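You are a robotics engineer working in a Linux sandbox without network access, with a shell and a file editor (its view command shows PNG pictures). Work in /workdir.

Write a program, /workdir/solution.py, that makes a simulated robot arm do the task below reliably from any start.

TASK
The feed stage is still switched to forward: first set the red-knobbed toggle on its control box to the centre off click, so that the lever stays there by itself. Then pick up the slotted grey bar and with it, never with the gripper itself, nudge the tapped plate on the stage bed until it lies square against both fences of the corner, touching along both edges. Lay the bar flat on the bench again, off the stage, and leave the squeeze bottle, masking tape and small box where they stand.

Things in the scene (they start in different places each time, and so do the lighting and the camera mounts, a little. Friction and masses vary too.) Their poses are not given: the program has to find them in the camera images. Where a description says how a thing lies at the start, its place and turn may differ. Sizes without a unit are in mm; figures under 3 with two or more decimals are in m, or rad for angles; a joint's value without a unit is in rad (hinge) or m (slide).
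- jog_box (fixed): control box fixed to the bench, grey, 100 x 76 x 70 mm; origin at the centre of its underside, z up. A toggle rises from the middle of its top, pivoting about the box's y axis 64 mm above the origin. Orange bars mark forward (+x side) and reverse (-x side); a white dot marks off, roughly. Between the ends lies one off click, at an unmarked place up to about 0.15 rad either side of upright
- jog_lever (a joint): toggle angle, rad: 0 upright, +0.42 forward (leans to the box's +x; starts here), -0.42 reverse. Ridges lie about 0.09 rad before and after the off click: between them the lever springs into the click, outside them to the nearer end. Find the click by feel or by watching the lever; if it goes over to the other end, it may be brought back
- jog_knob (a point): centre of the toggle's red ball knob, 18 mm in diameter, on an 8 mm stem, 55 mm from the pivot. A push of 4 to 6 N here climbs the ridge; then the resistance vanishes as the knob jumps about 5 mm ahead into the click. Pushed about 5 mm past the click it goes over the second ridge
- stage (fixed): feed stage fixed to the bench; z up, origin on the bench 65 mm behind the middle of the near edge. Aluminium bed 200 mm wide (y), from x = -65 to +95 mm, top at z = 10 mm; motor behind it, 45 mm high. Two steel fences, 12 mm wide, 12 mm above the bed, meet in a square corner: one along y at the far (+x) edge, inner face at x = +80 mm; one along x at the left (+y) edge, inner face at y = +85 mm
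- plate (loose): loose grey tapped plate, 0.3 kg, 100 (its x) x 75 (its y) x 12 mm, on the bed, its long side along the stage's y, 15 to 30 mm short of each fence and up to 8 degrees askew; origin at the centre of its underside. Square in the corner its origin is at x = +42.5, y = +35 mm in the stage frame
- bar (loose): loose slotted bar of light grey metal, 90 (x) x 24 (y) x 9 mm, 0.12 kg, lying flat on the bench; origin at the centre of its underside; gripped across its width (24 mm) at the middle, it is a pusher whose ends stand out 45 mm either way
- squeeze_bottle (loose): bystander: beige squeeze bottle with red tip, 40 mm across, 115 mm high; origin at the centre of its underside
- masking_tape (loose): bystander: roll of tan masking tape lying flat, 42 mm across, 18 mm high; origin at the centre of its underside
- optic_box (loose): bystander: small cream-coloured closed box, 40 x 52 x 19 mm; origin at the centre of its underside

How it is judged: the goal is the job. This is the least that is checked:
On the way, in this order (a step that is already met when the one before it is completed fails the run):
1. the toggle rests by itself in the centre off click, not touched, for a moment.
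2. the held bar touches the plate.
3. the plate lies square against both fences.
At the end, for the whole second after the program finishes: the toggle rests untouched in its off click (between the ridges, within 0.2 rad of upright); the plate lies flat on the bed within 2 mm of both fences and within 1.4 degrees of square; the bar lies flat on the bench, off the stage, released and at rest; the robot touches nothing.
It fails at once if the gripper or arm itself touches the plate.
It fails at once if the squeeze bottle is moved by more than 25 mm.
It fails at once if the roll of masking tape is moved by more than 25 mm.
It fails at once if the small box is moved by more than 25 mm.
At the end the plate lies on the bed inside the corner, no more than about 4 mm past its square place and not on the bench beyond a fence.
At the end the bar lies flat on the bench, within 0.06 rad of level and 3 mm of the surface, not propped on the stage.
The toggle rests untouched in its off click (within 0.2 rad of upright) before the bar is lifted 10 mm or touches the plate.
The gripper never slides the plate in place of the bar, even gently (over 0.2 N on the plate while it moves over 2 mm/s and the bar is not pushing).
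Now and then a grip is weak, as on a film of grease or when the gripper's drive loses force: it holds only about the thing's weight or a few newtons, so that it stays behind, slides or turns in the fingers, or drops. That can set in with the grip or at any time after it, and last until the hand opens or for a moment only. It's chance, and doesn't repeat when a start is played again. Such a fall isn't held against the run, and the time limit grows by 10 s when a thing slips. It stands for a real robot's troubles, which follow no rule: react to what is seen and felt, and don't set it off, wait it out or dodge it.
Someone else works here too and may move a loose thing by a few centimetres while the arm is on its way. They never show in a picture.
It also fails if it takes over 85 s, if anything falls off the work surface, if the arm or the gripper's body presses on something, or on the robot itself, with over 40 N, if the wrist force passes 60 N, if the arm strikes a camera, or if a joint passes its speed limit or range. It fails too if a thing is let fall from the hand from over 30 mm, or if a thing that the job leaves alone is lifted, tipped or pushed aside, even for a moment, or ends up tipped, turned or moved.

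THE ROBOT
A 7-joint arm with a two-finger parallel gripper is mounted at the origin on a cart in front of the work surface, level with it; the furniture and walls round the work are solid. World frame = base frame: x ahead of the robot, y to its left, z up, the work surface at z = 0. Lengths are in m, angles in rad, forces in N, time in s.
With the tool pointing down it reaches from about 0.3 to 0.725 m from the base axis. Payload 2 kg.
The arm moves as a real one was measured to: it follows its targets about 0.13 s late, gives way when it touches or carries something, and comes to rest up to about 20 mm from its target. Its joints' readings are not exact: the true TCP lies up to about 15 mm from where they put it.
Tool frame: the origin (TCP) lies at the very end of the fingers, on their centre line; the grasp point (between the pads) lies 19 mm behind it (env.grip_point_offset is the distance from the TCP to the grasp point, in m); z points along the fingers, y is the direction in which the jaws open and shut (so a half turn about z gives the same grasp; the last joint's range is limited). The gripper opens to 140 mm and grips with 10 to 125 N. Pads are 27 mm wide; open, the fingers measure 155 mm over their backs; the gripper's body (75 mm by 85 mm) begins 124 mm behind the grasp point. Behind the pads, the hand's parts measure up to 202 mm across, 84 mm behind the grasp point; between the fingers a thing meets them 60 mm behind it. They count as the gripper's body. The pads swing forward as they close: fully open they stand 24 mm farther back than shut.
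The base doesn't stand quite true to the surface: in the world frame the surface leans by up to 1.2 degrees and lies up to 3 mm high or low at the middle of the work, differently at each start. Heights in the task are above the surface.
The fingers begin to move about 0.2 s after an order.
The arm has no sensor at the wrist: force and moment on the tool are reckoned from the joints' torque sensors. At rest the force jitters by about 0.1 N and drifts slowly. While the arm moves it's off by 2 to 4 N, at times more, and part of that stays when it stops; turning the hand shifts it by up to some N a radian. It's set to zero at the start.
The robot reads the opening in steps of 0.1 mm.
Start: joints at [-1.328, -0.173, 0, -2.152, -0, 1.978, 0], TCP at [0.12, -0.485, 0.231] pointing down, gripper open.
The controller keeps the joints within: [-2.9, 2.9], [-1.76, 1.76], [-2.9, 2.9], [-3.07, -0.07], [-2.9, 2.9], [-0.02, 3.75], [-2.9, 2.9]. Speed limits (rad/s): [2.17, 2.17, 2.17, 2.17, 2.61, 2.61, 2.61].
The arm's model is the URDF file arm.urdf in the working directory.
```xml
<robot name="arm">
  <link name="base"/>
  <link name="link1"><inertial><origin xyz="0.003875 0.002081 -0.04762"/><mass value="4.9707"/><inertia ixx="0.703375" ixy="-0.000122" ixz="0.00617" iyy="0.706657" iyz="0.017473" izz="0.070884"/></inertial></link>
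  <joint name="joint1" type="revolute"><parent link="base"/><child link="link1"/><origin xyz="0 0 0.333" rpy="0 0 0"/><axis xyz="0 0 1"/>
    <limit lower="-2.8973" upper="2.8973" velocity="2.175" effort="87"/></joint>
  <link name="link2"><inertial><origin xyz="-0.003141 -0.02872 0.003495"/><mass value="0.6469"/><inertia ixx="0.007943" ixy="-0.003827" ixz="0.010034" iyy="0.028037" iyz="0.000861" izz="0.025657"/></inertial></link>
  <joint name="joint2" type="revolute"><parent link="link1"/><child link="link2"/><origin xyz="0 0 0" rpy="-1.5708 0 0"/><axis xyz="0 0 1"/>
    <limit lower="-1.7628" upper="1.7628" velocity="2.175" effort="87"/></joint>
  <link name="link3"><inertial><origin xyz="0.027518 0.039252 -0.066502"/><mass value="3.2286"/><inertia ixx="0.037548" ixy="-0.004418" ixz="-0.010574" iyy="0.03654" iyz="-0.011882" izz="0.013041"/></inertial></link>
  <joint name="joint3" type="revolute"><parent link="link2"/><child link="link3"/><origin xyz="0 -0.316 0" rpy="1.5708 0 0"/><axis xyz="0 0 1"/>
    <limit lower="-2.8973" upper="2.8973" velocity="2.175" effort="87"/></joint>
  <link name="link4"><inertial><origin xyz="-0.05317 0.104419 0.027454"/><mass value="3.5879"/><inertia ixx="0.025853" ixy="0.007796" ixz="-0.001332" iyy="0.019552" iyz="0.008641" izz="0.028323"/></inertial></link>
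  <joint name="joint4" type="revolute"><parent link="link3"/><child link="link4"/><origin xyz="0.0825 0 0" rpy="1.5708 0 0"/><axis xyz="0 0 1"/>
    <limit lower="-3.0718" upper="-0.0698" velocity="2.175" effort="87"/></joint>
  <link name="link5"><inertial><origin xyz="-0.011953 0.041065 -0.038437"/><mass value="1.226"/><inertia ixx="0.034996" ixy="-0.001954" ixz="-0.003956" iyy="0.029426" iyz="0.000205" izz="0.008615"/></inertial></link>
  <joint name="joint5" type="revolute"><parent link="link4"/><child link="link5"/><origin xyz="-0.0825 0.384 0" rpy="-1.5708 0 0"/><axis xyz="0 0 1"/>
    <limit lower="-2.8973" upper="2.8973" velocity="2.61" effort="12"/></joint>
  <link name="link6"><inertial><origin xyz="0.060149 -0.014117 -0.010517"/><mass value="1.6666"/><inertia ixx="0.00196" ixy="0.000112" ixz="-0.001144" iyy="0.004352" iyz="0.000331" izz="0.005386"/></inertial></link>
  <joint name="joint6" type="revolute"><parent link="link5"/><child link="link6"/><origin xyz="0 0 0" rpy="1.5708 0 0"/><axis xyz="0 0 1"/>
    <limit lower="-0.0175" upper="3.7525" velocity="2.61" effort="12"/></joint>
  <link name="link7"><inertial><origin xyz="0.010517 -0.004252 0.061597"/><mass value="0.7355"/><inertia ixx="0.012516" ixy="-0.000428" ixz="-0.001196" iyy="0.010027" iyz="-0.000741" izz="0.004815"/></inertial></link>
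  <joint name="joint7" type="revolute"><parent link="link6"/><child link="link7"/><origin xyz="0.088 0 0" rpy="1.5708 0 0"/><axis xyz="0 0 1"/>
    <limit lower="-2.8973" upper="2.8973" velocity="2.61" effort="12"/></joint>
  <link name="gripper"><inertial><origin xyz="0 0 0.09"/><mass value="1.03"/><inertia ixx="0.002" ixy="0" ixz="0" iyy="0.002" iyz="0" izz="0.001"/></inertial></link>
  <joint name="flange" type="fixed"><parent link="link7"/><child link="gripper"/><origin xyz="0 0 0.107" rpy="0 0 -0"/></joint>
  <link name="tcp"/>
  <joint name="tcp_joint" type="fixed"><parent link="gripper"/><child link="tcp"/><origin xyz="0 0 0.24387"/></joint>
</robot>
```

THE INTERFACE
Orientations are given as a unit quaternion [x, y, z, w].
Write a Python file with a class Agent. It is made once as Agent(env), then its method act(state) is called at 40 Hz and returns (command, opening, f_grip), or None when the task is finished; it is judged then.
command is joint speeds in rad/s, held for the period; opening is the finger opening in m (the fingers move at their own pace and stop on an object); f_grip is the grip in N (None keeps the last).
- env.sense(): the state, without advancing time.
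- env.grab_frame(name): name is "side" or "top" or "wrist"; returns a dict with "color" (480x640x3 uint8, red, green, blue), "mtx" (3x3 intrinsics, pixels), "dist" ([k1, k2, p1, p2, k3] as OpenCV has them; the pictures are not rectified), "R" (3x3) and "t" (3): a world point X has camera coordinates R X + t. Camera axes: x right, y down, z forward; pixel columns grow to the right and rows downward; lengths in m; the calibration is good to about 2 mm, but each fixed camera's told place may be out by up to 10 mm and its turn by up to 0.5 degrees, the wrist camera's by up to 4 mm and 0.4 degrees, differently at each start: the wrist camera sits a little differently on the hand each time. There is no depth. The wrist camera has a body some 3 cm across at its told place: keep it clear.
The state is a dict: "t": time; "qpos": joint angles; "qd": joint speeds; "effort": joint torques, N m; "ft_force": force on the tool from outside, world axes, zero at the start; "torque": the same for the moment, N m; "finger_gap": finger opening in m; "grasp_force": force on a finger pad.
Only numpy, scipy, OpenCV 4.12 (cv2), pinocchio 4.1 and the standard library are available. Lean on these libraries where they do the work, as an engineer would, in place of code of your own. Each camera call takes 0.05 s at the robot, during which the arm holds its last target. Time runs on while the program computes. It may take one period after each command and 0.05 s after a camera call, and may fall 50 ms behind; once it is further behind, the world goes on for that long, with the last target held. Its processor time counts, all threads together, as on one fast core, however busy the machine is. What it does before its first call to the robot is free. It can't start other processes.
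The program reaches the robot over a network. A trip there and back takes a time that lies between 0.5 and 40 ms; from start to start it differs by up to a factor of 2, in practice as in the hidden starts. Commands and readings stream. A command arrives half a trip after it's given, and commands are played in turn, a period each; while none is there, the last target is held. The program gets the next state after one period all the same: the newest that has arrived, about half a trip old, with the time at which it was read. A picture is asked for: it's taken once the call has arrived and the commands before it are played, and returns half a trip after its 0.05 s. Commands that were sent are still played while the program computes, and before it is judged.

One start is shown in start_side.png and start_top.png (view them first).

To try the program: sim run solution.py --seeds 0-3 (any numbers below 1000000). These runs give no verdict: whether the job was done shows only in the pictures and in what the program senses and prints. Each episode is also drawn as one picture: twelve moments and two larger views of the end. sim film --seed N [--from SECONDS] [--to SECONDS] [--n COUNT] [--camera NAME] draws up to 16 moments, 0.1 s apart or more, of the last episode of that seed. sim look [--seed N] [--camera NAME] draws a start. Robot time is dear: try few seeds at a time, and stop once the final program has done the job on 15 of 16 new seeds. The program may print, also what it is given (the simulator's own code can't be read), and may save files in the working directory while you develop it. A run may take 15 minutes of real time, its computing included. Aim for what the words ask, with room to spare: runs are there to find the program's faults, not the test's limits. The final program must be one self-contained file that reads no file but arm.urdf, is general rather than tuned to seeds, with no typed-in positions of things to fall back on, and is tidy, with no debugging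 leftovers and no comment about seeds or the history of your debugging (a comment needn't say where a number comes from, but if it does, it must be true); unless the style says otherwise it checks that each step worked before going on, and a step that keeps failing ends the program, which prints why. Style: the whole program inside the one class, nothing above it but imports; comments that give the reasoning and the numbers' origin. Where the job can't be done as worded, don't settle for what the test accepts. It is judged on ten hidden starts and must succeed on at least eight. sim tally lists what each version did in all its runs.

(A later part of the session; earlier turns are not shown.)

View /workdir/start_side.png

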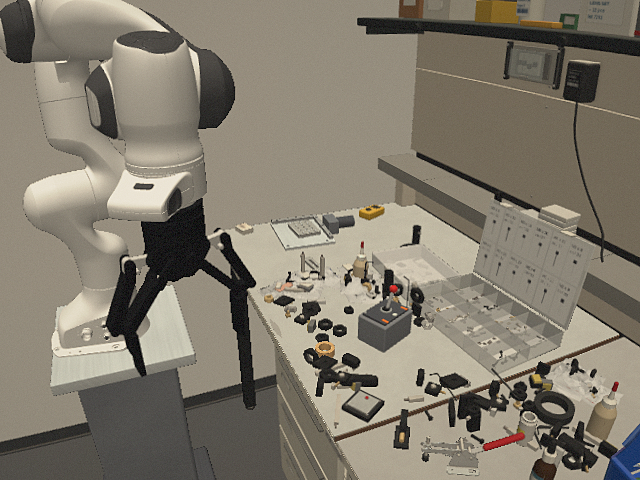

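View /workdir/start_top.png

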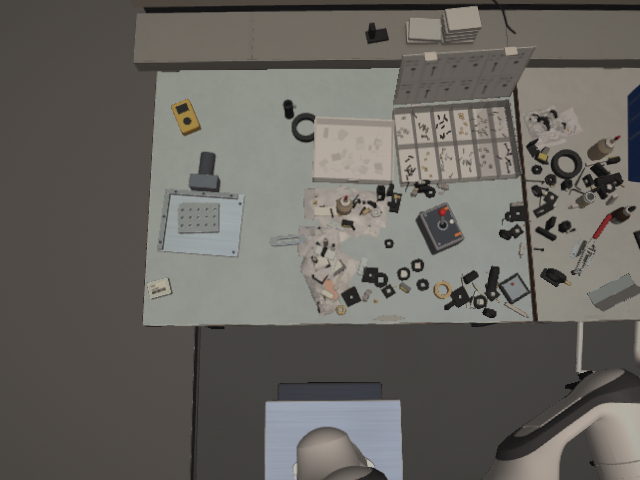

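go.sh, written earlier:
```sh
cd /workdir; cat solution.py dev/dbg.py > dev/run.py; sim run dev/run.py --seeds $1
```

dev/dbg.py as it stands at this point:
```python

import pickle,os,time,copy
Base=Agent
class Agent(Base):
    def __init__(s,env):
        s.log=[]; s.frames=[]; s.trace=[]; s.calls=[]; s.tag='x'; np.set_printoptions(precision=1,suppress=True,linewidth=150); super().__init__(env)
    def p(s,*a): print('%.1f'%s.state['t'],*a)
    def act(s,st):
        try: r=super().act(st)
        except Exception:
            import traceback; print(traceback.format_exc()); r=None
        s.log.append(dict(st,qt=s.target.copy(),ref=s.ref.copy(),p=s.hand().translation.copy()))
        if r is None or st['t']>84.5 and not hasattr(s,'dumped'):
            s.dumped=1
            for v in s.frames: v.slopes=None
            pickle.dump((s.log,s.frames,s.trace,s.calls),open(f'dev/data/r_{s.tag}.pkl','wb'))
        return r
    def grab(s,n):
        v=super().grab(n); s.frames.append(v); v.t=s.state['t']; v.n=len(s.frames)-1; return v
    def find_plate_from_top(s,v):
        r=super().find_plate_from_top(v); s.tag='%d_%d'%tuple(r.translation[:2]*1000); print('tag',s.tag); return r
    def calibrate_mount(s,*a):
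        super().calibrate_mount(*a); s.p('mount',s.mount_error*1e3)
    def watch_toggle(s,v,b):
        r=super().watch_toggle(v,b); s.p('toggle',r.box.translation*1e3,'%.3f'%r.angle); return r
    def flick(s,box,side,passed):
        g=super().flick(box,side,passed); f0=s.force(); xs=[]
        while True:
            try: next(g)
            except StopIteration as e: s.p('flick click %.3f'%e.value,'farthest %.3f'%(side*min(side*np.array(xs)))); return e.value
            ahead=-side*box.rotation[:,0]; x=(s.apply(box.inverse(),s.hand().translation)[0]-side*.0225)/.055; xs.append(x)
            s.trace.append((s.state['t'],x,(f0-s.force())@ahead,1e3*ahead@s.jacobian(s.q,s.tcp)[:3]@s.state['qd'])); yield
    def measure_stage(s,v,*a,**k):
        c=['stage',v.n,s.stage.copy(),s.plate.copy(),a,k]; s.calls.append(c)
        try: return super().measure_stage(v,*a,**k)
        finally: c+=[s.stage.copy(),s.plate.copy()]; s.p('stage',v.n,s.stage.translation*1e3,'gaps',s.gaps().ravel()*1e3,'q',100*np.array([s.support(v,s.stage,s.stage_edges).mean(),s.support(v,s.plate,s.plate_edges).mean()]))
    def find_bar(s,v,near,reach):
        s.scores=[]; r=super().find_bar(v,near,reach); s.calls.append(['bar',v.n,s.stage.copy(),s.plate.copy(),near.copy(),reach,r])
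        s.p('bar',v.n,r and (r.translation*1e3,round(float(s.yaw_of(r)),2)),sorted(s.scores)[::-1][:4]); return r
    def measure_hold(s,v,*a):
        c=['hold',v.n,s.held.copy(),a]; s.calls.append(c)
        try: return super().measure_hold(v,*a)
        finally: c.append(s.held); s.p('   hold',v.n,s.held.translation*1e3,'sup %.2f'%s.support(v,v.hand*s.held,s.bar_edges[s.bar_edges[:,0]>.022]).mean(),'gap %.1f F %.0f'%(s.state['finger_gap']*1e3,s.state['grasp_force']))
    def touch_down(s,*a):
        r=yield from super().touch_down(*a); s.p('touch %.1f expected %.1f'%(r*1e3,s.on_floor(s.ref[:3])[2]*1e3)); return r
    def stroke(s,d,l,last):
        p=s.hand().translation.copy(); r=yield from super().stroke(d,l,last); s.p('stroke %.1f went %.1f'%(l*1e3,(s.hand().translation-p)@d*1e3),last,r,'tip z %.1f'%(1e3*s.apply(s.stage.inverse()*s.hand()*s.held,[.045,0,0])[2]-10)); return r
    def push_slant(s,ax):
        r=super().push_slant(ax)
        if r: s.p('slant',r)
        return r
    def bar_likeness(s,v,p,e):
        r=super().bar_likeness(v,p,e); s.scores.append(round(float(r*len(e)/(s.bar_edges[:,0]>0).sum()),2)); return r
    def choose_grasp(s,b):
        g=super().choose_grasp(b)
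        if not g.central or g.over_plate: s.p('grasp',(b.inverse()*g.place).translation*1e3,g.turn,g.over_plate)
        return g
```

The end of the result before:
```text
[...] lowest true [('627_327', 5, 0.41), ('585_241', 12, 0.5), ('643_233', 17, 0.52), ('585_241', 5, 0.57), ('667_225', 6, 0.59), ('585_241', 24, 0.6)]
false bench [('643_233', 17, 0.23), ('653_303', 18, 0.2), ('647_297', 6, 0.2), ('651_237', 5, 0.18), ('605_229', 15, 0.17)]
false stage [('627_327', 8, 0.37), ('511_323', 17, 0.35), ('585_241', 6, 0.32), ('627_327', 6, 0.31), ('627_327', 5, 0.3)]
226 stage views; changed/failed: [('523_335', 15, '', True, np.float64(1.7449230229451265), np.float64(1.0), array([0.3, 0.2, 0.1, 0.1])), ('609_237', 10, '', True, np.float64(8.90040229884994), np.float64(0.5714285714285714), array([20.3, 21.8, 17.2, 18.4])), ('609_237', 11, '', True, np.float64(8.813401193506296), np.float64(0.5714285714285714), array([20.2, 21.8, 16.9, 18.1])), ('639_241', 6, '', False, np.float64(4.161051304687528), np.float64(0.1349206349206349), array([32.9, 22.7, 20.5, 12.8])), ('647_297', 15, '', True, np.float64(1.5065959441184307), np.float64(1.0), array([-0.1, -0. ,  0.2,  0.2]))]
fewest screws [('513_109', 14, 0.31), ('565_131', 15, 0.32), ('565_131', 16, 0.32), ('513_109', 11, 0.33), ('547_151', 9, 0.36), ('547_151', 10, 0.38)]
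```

```bash
cd /workdir; awk 'length>120' solution.py; sed -i 's/round(float(r\*len(e)\/(s.bar_edges\[:,0\]>0).sum()),2)/round(float(r*(len(e)\/(s.bar_edges[:,0]>0).sum())**.5),2)/' dev/dbg.py; for s in 1004 1006; do bash dev/go.sh $s; done > dev/o6.txt; grep -vE "mount|printed| run$|toggle|hold|stroke" dev/o6.txt | cut -c1-190
```

```text
seed 1004: ran (39.14 s, 1.23 s of it while the program computed)
  peaks (forces smoothed over 0.04 s; joint_speed as a share of its limit): {'wrist_N': 12.36, 'joint_speed': 0.78}; upsets: ['bar was moved 32 mm at 9.3 s']
    tag 609_237
    6.8 flick click -0.038 farthest 0.005
    8.0 s: lever at rest at -0.02 rad, click felt at -0.04.
    10.1 stage 5 [597.3 241.    7.9] gaps [20.  21.5 17.3 18.4] q [97.4 89.2]
    10.1 bar 5 None [0.15, 0.11, 0.06, -0.02]
    11.6 bar 6 (array([445.6, 158.6,   7.9]), 1.68) [0.78, 0.54, 0.46, 0.29]
    13.4 bar 7 (array([441. , 154.6,   8. ]), -1.46) [0.74, 0.74, 0.7, 0.6]
    14.9 bar 8 (array([441.5, 152.9,   7.9]), 1.68) [0.81, 0.75, 0.6]
    16.5 touch 4.6 expected 7.9
    20.5 stage 10 [592.7 238.8   7.6] gaps [20.2 21.7 17.2 18.3] q [68.6 93.6]
    21.4 stage 11 [592.7 238.6   7.7] gaps [20.2 21.8 17.  18.2] q [55.2 93.9]
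    22.7 stage 12 [592.7 238.5   7.8] gaps [ 2.4  2.  19.5 19.1] q [93.  92.6]
    24.4 stage 13 [592.8 238.6   7.7] gaps [ 0.3  0.2 19.4 19.4] q [92.8 93.2]
    28.0 stage 14 [593.7 237.8   7.2] gaps [ 0.5  0.5 19.5 19.5] q [51.8 84.8]
    29.5 stage 15 [593.5 237.9   7.5] gaps [ 0.2  0.4 19.4 19.6] q [52.3 80.1]
    30.6 stage 16 [593.3 237.9   7.4] gaps [0.2 0.3 6.3 6.3] q [54.9 83.4]
    32.4 stage 17 [593.7 238.    7.1] gaps [0.4 0.5 0.3 0.3] q [57.  83.1]
    35.1 touch 8.4 expected 7.1
    37.6 stage 18 [597.1 241.4   7.7] gaps [-0.1 -0.   0.4  0.4] q [92.8 92.6]
    37.6 bar 18 (array([444.7, 160.8,   7.7]), -1.45) [0.72, 0.52, 0.4, 0.05]
    37.6 s: done; widest gap to a fence 0.4 mm, bar 68 mm off the stage.
seed 1004 drawn, picture: /workdir/pics/film_45_1004.png
seed 1006: ran (39.02 s, 1.03 s of it while the program computed)
  peaks (forces smoothed over 0.04 s; joint_speed as a share of its limit): {'wrist_N': 11.45, 'joint_speed': 0.77}; upsets: ['bar was moved 27 mm at 9.6 s']
    tag 627_327
    7.0 flick click -0.038 farthest 0.004
    8.2 s: lever at rest at -0.04 rad, click felt at -0.04.
    10.7 stage 5 [605.2 319.6  10.5] gaps [20.  16.1 26.9 23.9] q [96.9 89.5]
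    10.7 bar 5 (array([501.9,  65.6,  10.5]), 1.26) [0.36, 0.34, 0.3, 0.25]
    12.4 bar 6 (array([504. ,  58.4,  10.4]), 1.24) [0.34, 0.31, 0.12, 0.06]
    14.0 bar 7 None [0.24, 0.21, 0.04, -0.0]
    15.6 touch 6.1 expected 10.5
    20.0 stage 9 [602.6 318.   11.5] gaps [20.5 16.2 26.9 23.7] q [53.1 90.5]
    21.0 stage 10 [602.5 317.8  11.7] gaps [20.5 16.2 26.8 23.5] q [49.2 91.6]
    22.2 stage 11 [602.5 317.8  11.6] gaps [ 0.8  0.4 25.2 24.9] q [87.9 91.2]
    23.9 stage 12 [602.8 318.   11.5] gaps [ 0.4  0.2 25.2 25. ] q [92.8 92.9]
    27.5 stage 13 [603.9 317.8  11.7] gaps [ 0.2  0.5 25.3 25.5] q [45.9 74.7]
    28.8 stage 14 [603.7 317.6  12. ] gaps [ 0.2  0.4 25.2 25.4] q [48.5 77.4]
    30.1 stage 15 [603.3 317.7  11.6] gaps [0.2 0.2 4.4 4.4] q [50.8 82.4]
    31.8 stage 16 [603.7 318.   11.6] gaps [0.1 0.3 0.1 0.2] q [51.3 75.7]
    34.8 touch 10.5 expected 11.6
    37.3 stage 17 [604.9 319.7  10.3] gaps [-0.   0.   0.4  0.4] q [85.8 93.9]
    37.3 bar 17 (array([503.5,  68.2,  10.2]), 1.26) [0.42, 0.41, 0.14, 0.07]
    37.3 s: done; widest gap to a fence 0.4 mm, bar 117 mm off the stage.
seed 1006 drawn, picture: /workdir/pics/film_46_1006.png
```

```bash
cd /workdir && wc -l solution.py && sim run solution.py --seeds 1008-1015 2>&1 | tail -80
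```

```bash
cd /workdir && cat solution.py
```

```text
1008 solution.py
seed 1008: ran (39.37 s, 0.94 s of it while the program computed)
  peaks (forces smoothed over 0.04 s; joint_speed as a share of its limit): {'wrist_N': 12.7, 'joint_speed': 0.76}; upsets: ['bar was moved 19 mm at 10.2 s']
  printed:
    7.8 s: lever at rest at 0.06 rad, click felt at 0.06.
    37.8 s: done; widest gap to a fence 0.2 mm, bar 78 mm off the stage.
seed 1009: ran (38.79 s, 0.82 s of it while the program computed)
  peaks (forces smoothed over 0.04 s; joint_speed as a share of its limit): {'wrist_N': 13.41, 'joint_speed': 0.76}; upsets: ['bar was moved 32 mm at 11.4 s']
  printed:
    8.4 s: lever at rest at -0.08 rad, click felt at -0.09.
    37.2 s: done; widest gap to a fence 0.3 mm, bar 138 mm off the stage.
seed 1010: ran (37.67 s, 0.75 s of it while the program computed)
  peaks (forces smoothed over 0.04 s; joint_speed as a share of its limit): {'wrist_N': 8.9, 'joint_speed': 0.76}
  printed:
    7.2 s: lever at rest at 0.12 rad, click felt at 0.11.
    36.1 s: done; widest gap to a fence 0.2 mm, bar 35 mm off the stage.
seed 1011: ran (37.23 s, 0.61 s of it while the program computed)
  peaks (forces smoothed over 0.04 s; joint_speed as a share of its limit): {'wrist_N': 8.65, 'joint_speed': 0.77}; upsets: ['bar was moved 32 mm at 10.9 s']
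  printed:
    8.2 s: lever at rest at 0.04 rad, click felt at 0.02.
    35.6 s: done; widest gap to a fence 0.2 mm, bar 67 mm off the stage.
seed 1012: ran (37.67 s, 0.9 s of it while the program computed)
  peaks (forces smoothed over 0.04 s; joint_speed as a share of its limit): {'wrist_N': 9.73, 'joint_speed': 0.79}
  printed:
    8.5 s: lever at rest at 0.02 rad, click felt at 0.02.
    36.1 s: done; widest gap to a fence 0.2 mm, bar 44 mm off the stage.
seed 1013: ran (37.8 s, 0.66 s of it while the program computed)
  peaks (forces smoothed over 0.04 s; joint_speed as a share of its limit): {'wrist_N': 8.52, 'joint_speed': 0.76}; upsets: ['bar was moved 30 mm at 10.9 s']
  printed:
    7.7 s: lever at rest at 0.06 rad, click felt at 0.06.
    36.2 s: done; widest gap to a fence 0.2 mm, bar 41 mm off the stage.
seed 1014: ran (38.22 s, 0.72 s of it while the program computed)
  peaks (forces smoothed over 0.04 s; joint_speed as a share of its limit): {'wrist_N': 12.99, 'joint_speed': 0.77}
  printed:
    8.2 s: lever at rest at -0.02 rad, click felt at -0.03.
    36.6 s: done; widest gap to a fence 0.3 mm, bar 28 mm off the stage.
seed 1015: ran (37.03 s, 0.68 s of it while the program computed)
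  peaks (forces smoothed over 0.04 s; joint_speed as a share of its limit): {'wrist_N': 9.11, 'joint_speed': 0.77}; upsets: ['bar was moved 29 mm at 10.3 s']
  printed:
    7.6 s: lever at rest at 0.03 rad, click felt at 0.03.
    35.4 s: done; widest gap to a fence 0.7 mm, bar 54 mm off the stage.
seed 1008 drawn, picture: /workdir/pics/film_54_1008.png
seed 1009 drawn, picture: /workdir/pics/film_54_1009.png
seed 1010 drawn, picture: /workdir/pics/film_54_1010.png
seed 1011 drawn, picture: /workdir/pics/film_54_1011.png
seed 1012 drawn, picture: /workdir/pics/film_54_1012.png
seed 1013 drawn, picture: /workdir/pics/film_54_1013.png
seed 1014 drawn, picture: /workdir/pics/film_54_1014.png
seed 1015 drawn, picture: /workdir/pics/film_54_1015.png
8 run
```

```text
from collections import deque
from itertools import permutations
from types import SimpleNamespace

import cv2
import numpy as np
import pinocchio as pin
from scipy.optimize import least_squares


class Agent:
    """Sets the toggle to off, squares the plate with the bar and lays the bar down again.

    The top camera only says roughly where to look. All that needs millimetres is measured with
    the wrist camera just before it is used, so the error of the joint readings, which hand and
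    camera share, cancels.

    The job is a generator that yields once per control period and steers `self.ref`, the wanted
    hand pose (x, y, z, heading, pitch). The hand frame has its origin at the TCP, z up along the
    fingers and x, "ahead", towards the wrist camera, which sees only that side of the fingers.
    """

    class Failed(Exception):
        """A step keeps failing; the program ends."""

    class Slipped(Exception):
        """The bar has left the fingers or moved between them."""

    DT = 0.025
    COMMAND_LIMIT = 0.9 * np.array([2.17] * 4 + [2.61] * 3)
    CRUISE = np.array([1.1, 1.1, 1.1, 1.1, 1.3, 1.3, 1.9])  # rad/s; leaves room for corrections
    BLIND_ARC = 0.45  # the last joint's range ends this far short of heading straight away from the base
    TOOL_IN_HAND = np.diag([-1.0, 1.0, -1.0])

    # The arm as a spring-damper at the flange plus one at each joint. These values reproduce its
    # logged motion; the dry friction (N m) is what a regression left over on the joints that moved.
    FLANGE_K, JOINT_K = np.diag([400.0] * 3 + [15.0] * 3), np.diag([40.0, 30, 50, 25, 35, 25, 10])
    FLANGE_D, JOINT_D = np.diag([37.0] * 3 + [2.0] * 3), np.diag([4.0, 6, 5, 5, 3, 2, 1])
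    FRICTION = np.array([0.7, 1.45, 0.0, 0.86, 0.0, 0.52, 0.38])

    # Sizes from the task description.
    PIVOT_Z, LEVER, KNOB_R = 0.064, 0.055, 0.009
    BED_Z, TOP_Z = 0.010, 0.022  # plate and fences both end 12 mm above the bed
    FENCES = np.array([0.080, 0.085])
    PLATE_HALF = np.array([0.0375, 0.050])  # along the stage's x and y
    BAR_HALF, BAR_R, BAR_Z = 0.045, 0.012, 0.009
    PAD_HALF = 0.0135

    # Details measured in rectified wrist pictures.
    BOX_MARKS = np.array([[0.034, -0.024, 0.072], [-0.034, -0.024, 0.072]])
    HOLES = np.array([[x, y, 0.0] for x in (-0.02, 0, 0.02) for y in (-0.04, -0.02, 0, 0.02, 0.04)])
    SCREWS = [(0.086, -0.07, TOP_Z), (0.086, 0, TOP_Z), (0.086, 0.07, TOP_Z), (-0.045, 0.091, TOP_Z),
              (0.02, 0.091, TOP_Z), (-0.055, -0.09, BED_Z), (0.07, -0.093, BED_Z)]

    OPEN = 0.14
    STRADDLE = 0.007  # room left between each pad and the bar
    PUSH_PITCH = 0.25  # nose down: the pads then ride level with the plate's top, the tail above the small box
    CARRY_Z = 0.05  # clears fences, tape and small box, and a fall from here is short
    HIGH_Z = 0.15  # clears the 115 mm bottle and the 128 mm toggle
    # Of the 2 mm allowed at a fence. A flush plate can measure up to 1 mm, so pushing stops at
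    # SEATED, and the last look from farther off is allowed a little more.
    SEATED, ACCEPTED = 0.0011, 0.0015

    def __init__(self, env):
        cv2.setNumThreads(1)
        self.env = env
        self.model = pin.buildModelFromUrdf("arm.urdf")
        self.data = self.model.createData()
        self.tcp, self.flange = self.model.getFrameId("tcp"), self.model.getFrameId("gripper")
        self.opening, self.grip = self.OPEN, 20.0
        self.mount, self.mount_error = None, np.zeros(3)
        self.held = None  # the bar's pose in the hand frame while it is carried
        self.working = False  # true while the bar must sit firmly where it was gripped
        self.state = None
        self.build_outlines()
        self.job = self.do_job()

    def act(self, state):
        first = self.state is None
        self.state, self.q = state, np.array(state["qpos"])
        if first:
            self.target, self.integral = self.q.copy(), np.zeros(7)
            self.plan = deque([self.q.copy()] * 3, maxlen=3)
            hand = self.hand()
            self.ref = self.hand_ref(hand.translation, self.yaw_of(hand))
        try:
            next(self.job)
        except StopIteration:
            return None
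        except self.Failed as why:
            print(f"Stopped at {state['t']:.1f} s: {why}.")
            return None
        return self.track(), self.opening, self.grip

    # ------------------------------------------------------------------ the job

    def do_job(self):
        self.calibrate_mount(self.grab("wrist"))
        top = self.grab("top")
        toggle = self.find_toggle(top, 0.0)
        if toggle is None:
            raise self.Failed("the top camera shows no control box")
        rough_plate = self.find_plate_from_top(top)
        _, red_tips = self.colour_spots(top, "red", 0.107, 10, 200)  # the bottle is known by its red tip

        box = yield from self.switch_off(toggle)

        self.plate = self.pose(*rough_plate.translation[:2], box.translation[2], self.yaw_of(rough_plate))
        self.stage = self.plate * self.pose(-0.02, -0.0125, 0, 0)  # as if both gaps were mid-range
        view = yield from self.survey()
        self.measure_stage(view, first=True)
        # The top camera's error shows at the plate and is much the same beside it, where the bottle matters.
        bottles = red_tips + self.plate.translation - rough_plate.translation
        # Things to keep clear of, as posts of the bottle's radius; six of them fill the control box.
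        posts = self.apply(box, [[x, y, 0] for x in (-0.035, 0, 0.035) for y in (-0.023, 0.023)])
        self.tall = self.apply(self.stage.inverse(), np.vstack([bottles, posts]))
        bar = yield from self.seek_bar(view)
        home = None

        for _ in range(6):
            bar = yield from self.inspect_bar(bar)
            if home is None:
                home = self.resting_place(bar)
            try:
                # A bar that could not be gripped flat and at its middle is first only moved to a free place.
                if (yield from self.pick_up(bar)):
                    yield from self.square_plate()
            except self.Slipped as why:
                print(f"{self.state['t']:.1f} s: {why}.")
            bar = yield from self.put_down(home)
            if self.gaps().max() < self.ACCEPTED:
                view = yield from self.survey()
                self.measure_stage(view)
                bar = yield from self.seek_bar(view)
                if self.gaps().max() < self.ACCEPTED and self.stage_clearance(bar) > 0.004:
                    print(f"{self.state['t']:.1f} s: done; widest gap to a fence {self.gaps().max() * 1000:.1f} mm,"
                          f" bar {self.stage_clearance(bar) * 1000:.0f} mm off the stage.")
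                    return
        raise self.Failed("the bar could not be held long enough to finish")

    # ------------------------------------------------------------------ toggle

    def switch_off(self, toggle):
        """Leaves the lever in its click and returns the box's pose as the wrist camera sees it."""
        self.opening = 0.0
        yield from self.move(self.by_box(toggle.box, 0.08, 0.16))
        yield from self.fingers_between(0.0, 0.002)
        toggle = self.watch_toggle((yield from self.look()), toggle)

        passed, click = -np.inf, 0.0
        for _ in range(6):
            at_end = abs(toggle.angle) > 0.3  # the ends are at 0.42, the ridges within 0.24
            side = np.sign(toggle.angle - click)
            start = self.at_knob(toggle.box, side, side * 0.5)  # 5 mm behind the knob at its end stop
            above = start + [0, 0, 0.04, 0, 0]
            if np.linalg.norm(start[:3] - self.ref[:3]) > 0.01:
                yield from self.move(self.raised(above[2]), above, start, speed=0.15)
            if side > 0:
                toggle = self.watch_toggle((yield from self.look()), toggle)
                start = self.at_knob(toggle.box, side, side * 0.5)
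            yield from self.move(start)
            yield from self.settle()
            if at_end:
                click = yield from self.flick(toggle.box, side, passed)
            else:  # friction can hold the lever on the crest
                yield from self.move(self.at_knob(toggle.box, side, click), speed=0.025)
                yield from self.settle()
            yield from self.move(start, speed=0.08)
            if side < 0:  # from here the fingers hide the lever
                yield from self.move(above, self.by_box(toggle.box, 0.07, 0.145), speed=0.15)
            yield from self.wait(0.4)
            toggle = self.watch_toggle((yield from self.look()), toggle)
            if -0.075 < side * (toggle.angle - click) < 0.045:  # the crests are 0.09 to either side
                print(f"{self.state['t']:.1f} s: lever at rest at {toggle.angle:.2f} rad, click felt at {click:.2f}.")
                yield from self.move(self.shifted([0, 0, 0.05]))
                return toggle.box
            passed = -side * click - 0.11 if side * toggle.angle > 0.3 else -np.inf
        raise self.Failed("the lever does not stay in its off click")

    def by_box(self, box, x, z):
        return self.hand_ref(self.apply(box, [x, 0, z]), self.yaw_of(box) + np.pi)

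    def at_knob(self, box, side, angle):
        """Hand pose whose shut fingers touch the knob from `side`, their tips 9 to 14 mm below its centre."""
        return self.by_box(box, self.LEVER * angle + side * (self.KNOB_R + self.PAD_HALF), 0.105)

    def watch_toggle(self, view, before):
        toggle = self.find_toggle(view, before.box.translation[2])
        if toggle is None:
            raise self.Failed("the wrist camera does not find the toggle")
        return toggle

    def flick(self, box, side, passed):
        """Pushes the knob until the ridge gives way and returns the angle at which the click must lie.

        Measured on the lever: the force climbs by 4 N or more within 2 mm and peaks 0.145 rad
        (8 mm) before the click; the second ridge begins 2 to 3 mm beyond that. The soft arm winds
        up at the peak and, left alone, springs 11 mm. So at the first sign of the snap its wound-up
        torque is dropped and it is sent only 6.5 mm on. Snaps short of the angle `passed` are
        ignored, because the lever went back to its end after one there.
        """
        ahead = -side * box.rotation[:, 0]
        origin, relaxed = self.at_knob(box, side, 0.0), self.integral.copy()
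        idle = yield from self.mean_force()

        def sense():
            place = (self.hand().translation - origin[:3]) @ ahead
            speed = ahead @ self.jacobian(self.q, self.tcp)[:3] @ self.state["qd"]
            return place, speed, (idle - self.force()) @ ahead

        felt, peak, peak_at = [], 0.0, None
        while True:
            self.ref = self.shifted(ahead * 0.010 * self.DT)
            yield
            place, speed, load = sense()
            if place > 0.15 * self.LEVER:  # as far as the farthest click, and no ridge was felt
                return -side * 0.15
            if load > 15 or (self.ref - origin)[:3] @ ahead - place > 0.025:
                raise self.Failed("something other than the lever blocks the fingers")
            felt.append((place, load))
            climb = load - min(force for at, force in felt if at > place - 0.002)
            # The first touch, near the end stop, also raises the force.
            if climb > 2.5 and load > peak and speed < 0.012 and place > max(passed, -0.33) * self.LEVER:
                peak, peak_at = load, place
            if peak_at is not None and (speed > 0.022 or load < peak - 2.5):
                break

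        self.restart(origin + np.r_[ahead * (peak_at + 0.0065), 0, 0], relaxed)
        for _ in range(round(2.0 / self.DT)):  # braked early, the arm stalls on the crest and snaps once more
            yield
            place, speed, _ = sense()
            if speed > 0.022:
                self.integral = relaxed
            if place > peak_at + 0.0055:
                break
        self.integral = relaxed
        yield from self.wait(0.15)
        return -side * (peak_at / self.LEVER + 0.145)

    # ------------------------------------------------------------------ bar

    def survey(self, offset=(0.0, 0.0)):
        """A look from 0.25 m that takes in the stage and the bench back to the arm's inner reach."""
        spot = np.r_[0.52 + offset[0], self.plate.translation[1] - 0.02 + offset[1], 0.25]
        yield from self.rise_and_open()
        yield from self.move(self.hand_ref(spot, np.pi))
        return (yield from self.look())

    def rise_and_open(self):
        """Open wide, the fingers leave the camera a clear view, but they need to be above the bottle."""
        clear = self.stage.translation[2] + self.HIGH_Z
        if self.ref[2] < clear - 0.015:
            yield from self.move(self.raised(clear))
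        self.opening = self.OPEN

    def seek_bar(self, view):
        """The bar shows mostly by its dark flanks, so a view that misses it is followed by slanting ones."""
        for offset in [(0.1, 0.06), (0.1, -0.14), (-0.06, -0.08), None]:
            middle = view.camera.translation + [0.04, 0, 0]
            bar = self.find_bar(view, middle, (0.2, 0.3))
            if bar is not None:
                return bar
            if offset is not None:
                view = yield from self.survey(offset)
        raise self.Failed("the bar is nowhere to be seen")

    def over(self, place, height, near):
        """Hand pose above `place`, along its x axis, with the possible heading that is closest to `near`."""
        azimuth = np.arctan2(place.translation[1], place.translation[0])
        turns = (self.yaw_of(place) - azimuth + np.array([0, np.pi])) % (2 * np.pi)
        headings = azimuth + turns[np.abs(turns - np.pi) < np.pi - self.BLIND_ARC]
        return np.r_[place.translation + [0, 0, height], headings[np.abs(headings - near).argmin()], 0.0]

    def inspect_bar(self, bar):
        """A closer look from above: the bar may have been moved, or have fallen."""
        for _ in range(2):
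            spot = self.over(bar, self.HIGH_Z - 0.01, self.ref[3] + 1.0)  # favours turning towards the first push
            spot[:3] -= 0.015 * self.unit(spot[3])
            yield from self.rise_and_open()
            yield from self.move(spot)
            yield from self.fingers_between(0.1, np.inf)
            view = yield from self.look()
            if self.stage_clearance(bar) < 0.05:
                self.measure_stage(view, required=False)
            found = self.find_bar(view, bar.translation, (0.11, 0.11))
            if found is not None:
                return found
            bar = yield from self.seek_bar((yield from self.survey()))
        raise self.Failed("the bar is not where the survey shows it")

    def choose_grasp(self, bar):
        """The first grasp whose fingers land on nothing higher than what the bar lies on.

        Across the middle if possible; for a bar that lies on or against the stage, nearer to an end
< truncated lines 295-784 >
...  # like painted marks, they are dark on the side the normal points to
        rough = self.search(view, view.hand, tips, (0.008, 0.008), [0.0], 0.0008)[0]
        seen, = self.fit(view, [tips], lambda p: [rough * self.pose(*p, 0)], [0.005] * 3, (6, 3, 2))
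        self.mount_error = -(view.hand.inverse() * seen).translation
        if self.support(view, seen, tips).mean() < 0.75 or np.linalg.norm(self.mount_error) > 0.009:
            raise self.Failed("the fingertips are not where the wrist camera should see them")

    def colour_spots(self, view, colour, z, smallest, largest):
        """Pixels and world points of red or orange spots at height z with an area (mm2) in the range."""
        sample = view.image[::8, ::8].reshape(-1, 3) + 1.0
        sample = sample[sample.sum(axis=1) >= np.median(sample.sum(axis=1))]
        tint = np.median(sample / sample.mean(axis=1, keepdims=True), axis=0)  # of the light: the bench is grey
        hue, sat, val = cv2.split(cv2.cvtColor(cv2.transform(view.image, np.diag(1 / tint)), cv2.COLOR_RGB2HSV))
        if colour == "red":
            mask = ((hue < 5) | (hue > 170)) & (sat > 65) & (val > 45)
        else:
            mask = (hue >= 7) & (hue < 32) & (sat > 85) & (val > 80)  # overexposed, orange turns yellow
        _, _, stats, pixels = cv2.connectedComponentsWithStats(mask.astype(np.uint8))
        rays, eye = self.rays(view, pixels[1:]), view.camera.translation
        depth = (z - eye[2]) / rays[:, 2]
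        area = stats[1:, cv2.CC_STAT_AREA] * (1000 * depth / view.matrix[0, 0]) ** 2
        keep = (area > smallest) & (area < largest) & (depth > 0)
        return pixels[1:][keep], (eye + rays * depth[:, None])[keep]

    def knob_at(self, angle):
        return np.array([self.LEVER * np.sin(angle), 0.0, self.PIVOT_Z + self.LEVER * np.cos(angle)])

    def find_toggle(self, view, level):
        """Box pose and lever angle from two orange bars with the red knob beside them."""
        mark_pixels, marks = self.colour_spots(view, "orange", level + self.BOX_MARKS[0, 2], 20, 240)
        knob_pixels, knobs = self.colour_spots(view, "red", level + self.knob_at(0.3)[2], 130, 500)
        candidates = []
        for i, j in permutations(range(len(marks)), 2):
            span = marks[i] - marks[j]
            misfit = abs(np.linalg.norm(span) - 2 * self.BOX_MARKS[0, 0])
            if misfit > 0.01:
                continue
            yaw = np.arctan2(span[1], span[0])
            middle = (marks[i] + marks[j]) / 2 - self.BOX_MARKS[0, 1] * self.unit(yaw + np.pi / 2)
            guess = [*middle[:2], level, yaw]
            for k, (x, y, _) in enumerate(self.apply(self.pose(*guess).inverse(), knobs)):
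                if abs(x) < 0.035 and abs(y) < 0.01:
                    pixels = [mark_pixels[i], mark_pixels[j], knob_pixels[k]]
                    candidates.append((misfit + abs(y), guess + [x / self.LEVER], pixels))
        if not candidates:
            return None
        _, guess, seen = min(candidates, key=lambda candidate: candidate[0])

        def residual(p):
            points = self.apply(self.pose(*p[:4]), np.vstack([self.BOX_MARKS, self.knob_at(p[4])]))
            return np.r_[(self.project(view, points) - seen).ravel(), (p[2] - level) / 0.02]

        best = least_squares(residual, guess, method="lm").x
        return SimpleNamespace(box=self.pose(*best[:4]), angle=best[4])

    def find_plate_from_top(self, view):
        """From afar the plate's holes are a grid of faint dark dots; all of the arm's reach is searched."""
        plane, step, pad = self.pose(0.45, 0, self.TOP_Z, 0), 0.002, 25
        grey = self.plan_view(view, cv2.cvtColor(view.image, cv2.COLOR_RGB2GRAY), plane, (150, 300), step)
        level = cv2.GaussianBlur(np.log(grey + np.float32(8)), (0, 0), 0.6)
        ring = cv2.circle(np.zeros((7, 7), np.uint8), (3, 3), 3, 1)
        dots = np.clip((cv2.erode(level, ring) - level) / 0.06, 0, 1)  # 6 % darker than all round counts in full
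        dots = np.pad(cv2.dilate(dots, np.ones((2, 2))), pad)
        best = (0.0,)
        for yaw in np.arange(-np.pi / 2, np.pi / 2, 0.06):
            shifts = np.round(self.apply(self.pose(0, 0, 0, yaw), self.HOLES)[:, :2] / step).astype(int) + pad
            _, count, _, (u, v) = cv2.minMaxLoc(sum(dots[v:v + grey.shape[0], u:u + grey.shape[1]] for u, v in shifts))
            best = max(best, (count, (u - 150.5) * step, (v - 300.5) * step, -self.TOP_Z, yaw))
        if best[0] < 8:  # of 15 holes; litter alone scores up to about 6
            raise self.Failed("the top camera shows no plate")
        return plane * self.pose(*best[1:])

    def search(self, view, guess, edges, reach, yaws, step, count=1, weights=1.0):
        """The best poses for an outline's top level, within `reach` of `guess` and turned by `yaws`.

        Grey lies on grey here, so only an edge's direction counts, hardly its strength and not its sign.
        """
        edges = edges[edges[:, 2] == edges[:, 2].max()]
        middle = edges[:, :3].mean(axis=0)
        points = edges[:, :3] - middle
        size = int(np.linalg.norm(points, axis=1).max() / step) + 2
        span = np.round(np.array(reach) / step).astype(int)
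        plane = guess * self.pose(*middle, 0)
        image, inside = (self.plan_view(view, picture, plane, (span + size).tolist(), step)
                         for picture in (view.image, np.ones(view.image.shape[:2], np.uint8)))
        inside = cv2.erode(inside, None, iterations=3)  # the picture's border is no edge
        gx, gy = (cv2.Sobel(image, cv2.CV_32F, *order, scale=1 / 8) for order in ((1, 0), (0, 1)))
        xx, yy, xy = (cv2.transform(product, np.full((1, 3), 1 / 3)) for product in (gx * gx, gy * gy, gx * gy))
        # Doubled-angle edge directions, scaled by the strongest edge close by; slopes under 2 levels a pixel fade.
        field = cv2.merge([xx - yy, 2 * xy]) * (inside / (cv2.dilate(xx + yy, None) + 4.0))[..., None]
        field = cv2.GaussianBlur(field, (0, 0), 0.6)
        best = np.full(2 * span[::-1] + 1, -np.inf, np.float32)
        best_yaw = np.zeros_like(best)
        for yaw in yaws:
            cells = np.round(self.apply(self.pose(0, 0, 0, yaw), points)[:, :2] / step).astype(int) + size
            doubled = 2 * (np.arctan2(edges[:, 4], edges[:, 3]) + yaw)
            template = np.zeros((2 * size + 1, 2 * size + 1, 2), np.float32)
            np.add.at(template, (cells[:, 1], cells[:, 0]), np.c_[weights * np.cos(doubled), weights * np.sin(doubled)])
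            score = cv2.matchTemplate(field, template, cv2.TM_CCORR)
            best_yaw[score > best] = yaw
            best = np.maximum(best, score)
        found = []
        for _ in range(count):
            u, v = cv2.minMaxLoc(best)[3]
            shift = self.pose((u - span[0]) * step, (v - span[1]) * step, 0, float(best_yaw[v, u]))
            found.append(plane * shift * self.pose(*-middle, 0))
            cv2.circle(best, (u, v), round(0.008 / step), -1e6, -1)
        return found

    def trace_edges(self, view, pose, edges, reach):
        """For each outline point, the image edge within `reach` pixels across it: (pixel, normal, found)."""
        if view.slopes is None:
            view.slopes = [cv2.Sobel(view.image, cv2.CV_32F, *order, scale=1 / 8) for order in ((1, 0), (0, 1))]
        points, normals = self.apply(pose, edges[:, :3]), edges[:, 3:5] @ pose.rotation[:, :2].T
        pixels = self.project(view, points)
        tangent = self.project(view, points + 1e-4 * np.cross(pose.rotation[:, 2], normals)) - pixels
        tangent /= np.linalg.norm(tangent, axis=1, keepdims=True)
        across = tangent @ [[0, 1], [-1, 0]]
        offsets = np.arange(-reach, reach + 0.1, 0.25)
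        probes = (pixels[:, None] + offsets[:, None] * across[:, None]).astype(np.float32)
        gx, gy = (cv2.remap(slope, probes, None, cv2.INTER_CUBIC) for slope in view.slopes)
        rise, sideways = (gx * axis[:, :1, None] + gy * axis[:, 1:, None] for axis in (across, tangent))
        # Flanks are dark under the ceiling light. Where one faces the camera, only a fall in
        # brightness is the upper edge; the rise just beyond it is the foot.
        sight = view.camera.translation - points
        falls = ((normals * sight).sum(axis=1) > 0.04 * sight[:, 2]) | (edges[:, 5] > 0)
        strength = np.where(falls[:, None], -rise.mean(axis=2), np.sqrt((rise**2).mean(axis=2)))
        aligned = strength > 1.5 * np.sqrt((sideways**2).mean(axis=2))
        peak = (strength * aligned * np.exp(-0.5 * (offsets / reach) ** 2)).argmax(axis=1)
        rows = np.arange(len(edges))
        found = aligned[rows, peak] & (strength[rows, peak] > 2.0) & (peak > 0) & (peak < len(offsets) - 1)
        return pixels + offsets[peak, None] * across, across, found

    def support(self, view, pose, edges):
        """Which outline points have an image edge within a pixel."""
        seen, _, found = self.trace_edges(view, pose, edges, 2)
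        return found & (np.linalg.norm(seen - self.project(view, self.apply(pose, edges[:, :3])), axis=1) < 1.1)

    def fit(self, view, outlines, poses_of, spread, reaches):
        """Poses that lay the outlines on the image's edges; `spread` is the doubt in each parameter."""
        p = np.zeros(len(spread))
        for reach in reaches:
            traces = [self.trace_edges(view, pose, edges, reach) for pose, edges in zip(poses_of(p * spread), outlines)]
            points = [edges[found, :3] for edges, (_, _, found) in zip(outlines, traces)]
            seen, across = (np.vstack([trace[k][trace[2]] for trace in traces]) for k in (0, 1))

            def residual(p):
                world = np.vstack([self.apply(pose, part) for pose, part in zip(poses_of(p * spread), points)])
                return np.r_[((self.project(view, world) - seen) * across).sum(axis=1), p]

            p = least_squares(residual, p, loss="cauchy", f_scale=reach / 4, max_nfev=5).x
        return poses_of(p * spread)

    def measure_stage(self, view, first=False, required=True):
        """Updates `self.stage` and `self.plate`; their size in the picture also gives their height."""
        reach = 0.07 if first else 0.045  # it may have been moved; at first the top camera's error adds to that
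        plate = self.search(view, self.plate, self.plate_edges, (reach, reach), np.arange(-7, 8) * 0.035, 0.0012)[0]
        stage = self.stage
        if first:
            guess = plate * self.plate.inverse() * stage
            stage = self.search(view, guess, self.stage_edges, (0.04, 0.04), np.arange(-12, 13) * 0.02, 0.0016)[0]
        # The bed's brush marks can pass for a fence, but not for the screws.
        stage = self.search(view, stage, self.screw_edges, (0.01, 0.01), [-0.015, 0, 0.015], 0.0008)[0]

        def poses_of(p):  # the stage in all six freedoms, the plate sliding on it
            moved = stage * self.pose(*p[:6])
            return [moved, moved * stage.inverse() * plate * self.pose(p[6], p[7], 0, p[8])]

        spread = [0.01, 0.01, 0.02, 0.05, 0.01, 0.01, 0.01, 0.01, 0.05]
        stage, plate = self.fit(view, [self.stage_edges, self.plate_edges], poses_of, spread, (4, 3))
        stage, plate = self.fit(view, self.lone_edges, poses_of, spread, (2,))
        # Up close, few of the seven screws are in the picture. A view not aimed at the stage has to show more.
        seen = [self.support(view, stage, self.screw_edges).mean(), self.support(view, plate, self.plate_edges).mean()]
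        if np.greater(seen, (0.11, 0.45) if required else (0.35, 0.6)).all():
            self.stage, self.plate = stage, plate
        elif required:
            raise self.Failed("the wrist camera does not find the stage and the plate")

    def find_bar(self, view, near, reach):
        """The bar's pose, or None. One end is searched for, since litter may hide the rest."""
        tip, half = (self.bar_edges[self.bar_edges[:, 0] > x] for x in (0.014, 0.0))
        bench = pin.SE3(self.stage.rotation, np.r_[near[:2], self.stage.translation[2]])
        # Fences and brushed metal offer straight edges too, so the rounded ends count more, and
        # edges in the middle of the bar's 8 mm wide face count against a match.
        pattern = np.vstack([half, half - 0.004 * half[:, 3:5] @ np.eye(2, 6)])
        weights = np.outer([1.0, -0.3], 1 + 3 * np.abs(half[:, 3])).ravel()
        best_score, best = 0.0, None
        for pose in self.search(view, bench, pattern, reach, np.arange(40) * np.pi / 20, 0.0018, 10, weights):
            sight = pose.translation - view.camera.translation
            higher = (self.on_floor(pose.translation) - pose.translation)[2]  # if it lies on the stage
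            pose.translation = pose.translation + sight * higher / sight[2]
            least = 0.45 if self.stage_clearance(pose) < 0 else 0.3  # the stage has more lines to be misled by
            for edges in (tip, half, self.bar_edges):
                pose, = self.fit(view, [edges], lambda p: [pose * self.pose(p[0], p[1], 0, p[2])],
                                 [0.005, 0.005, 0.1], (4, 2))
                score = self.bar_likeness(view, pose, edges) * np.sqrt(len(edges) / len(half))
                if score > max(best_score, least):
                    best_score, best = score, pose
                if score < 0.05:
                    break
            if best_score > 0.8:  # more than any half can score: the whole bar is in sight
                break
        return best

    def bar_likeness(self, view, pose, edges):
        """Share of the outline that looks like the bar's, less the quarter that chance would give.

        A point needs an edge, the bar's one even shade inside it and, where the flank faces the
        camera, that dark flank outside. Sides, slot and rounded ends are judged apart, as straight
        edges alone are common.
        """
        def shades(points):
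            probes = self.project(view, self.apply(pose, points)).astype(np.float32)
            return cv2.remap(view.image, probes[None], None, cv2.INTER_LINEAR)[0].astype(float)

        points, normals = edges[:, :3], edges[:, 3:5] @ np.eye(2, 3)
        face, flank = shades(points - 0.003 * normals), shades(points * [1, 1, 0.5])
        typical = np.median(face, axis=0)
        sight = self.apply(pose.inverse(), view.camera.translation) - points
        facing = (normals * sight).sum(axis=1) > 0.12 * sight[:, 2]  # the flank shows over 1 mm wide
        good = (self.support(view, pose, edges) & (np.abs(face - typical).max(axis=1) < 0.1 * typical.mean())
                & (~facing | (flank.mean(axis=1) < 0.85 * typical.mean())))
        ends, slot = np.abs(edges[:, 3]) > 0.5, np.abs(edges[:, :2] / [0.028, 0.005]).max(axis=1) < 1
        shares = [good[part].mean() for part in (ends, slot, np.abs(edges[:, 1]) > 0.011)]
        return (np.mean(shares) + min(shares)) / 2 - 0.25
```

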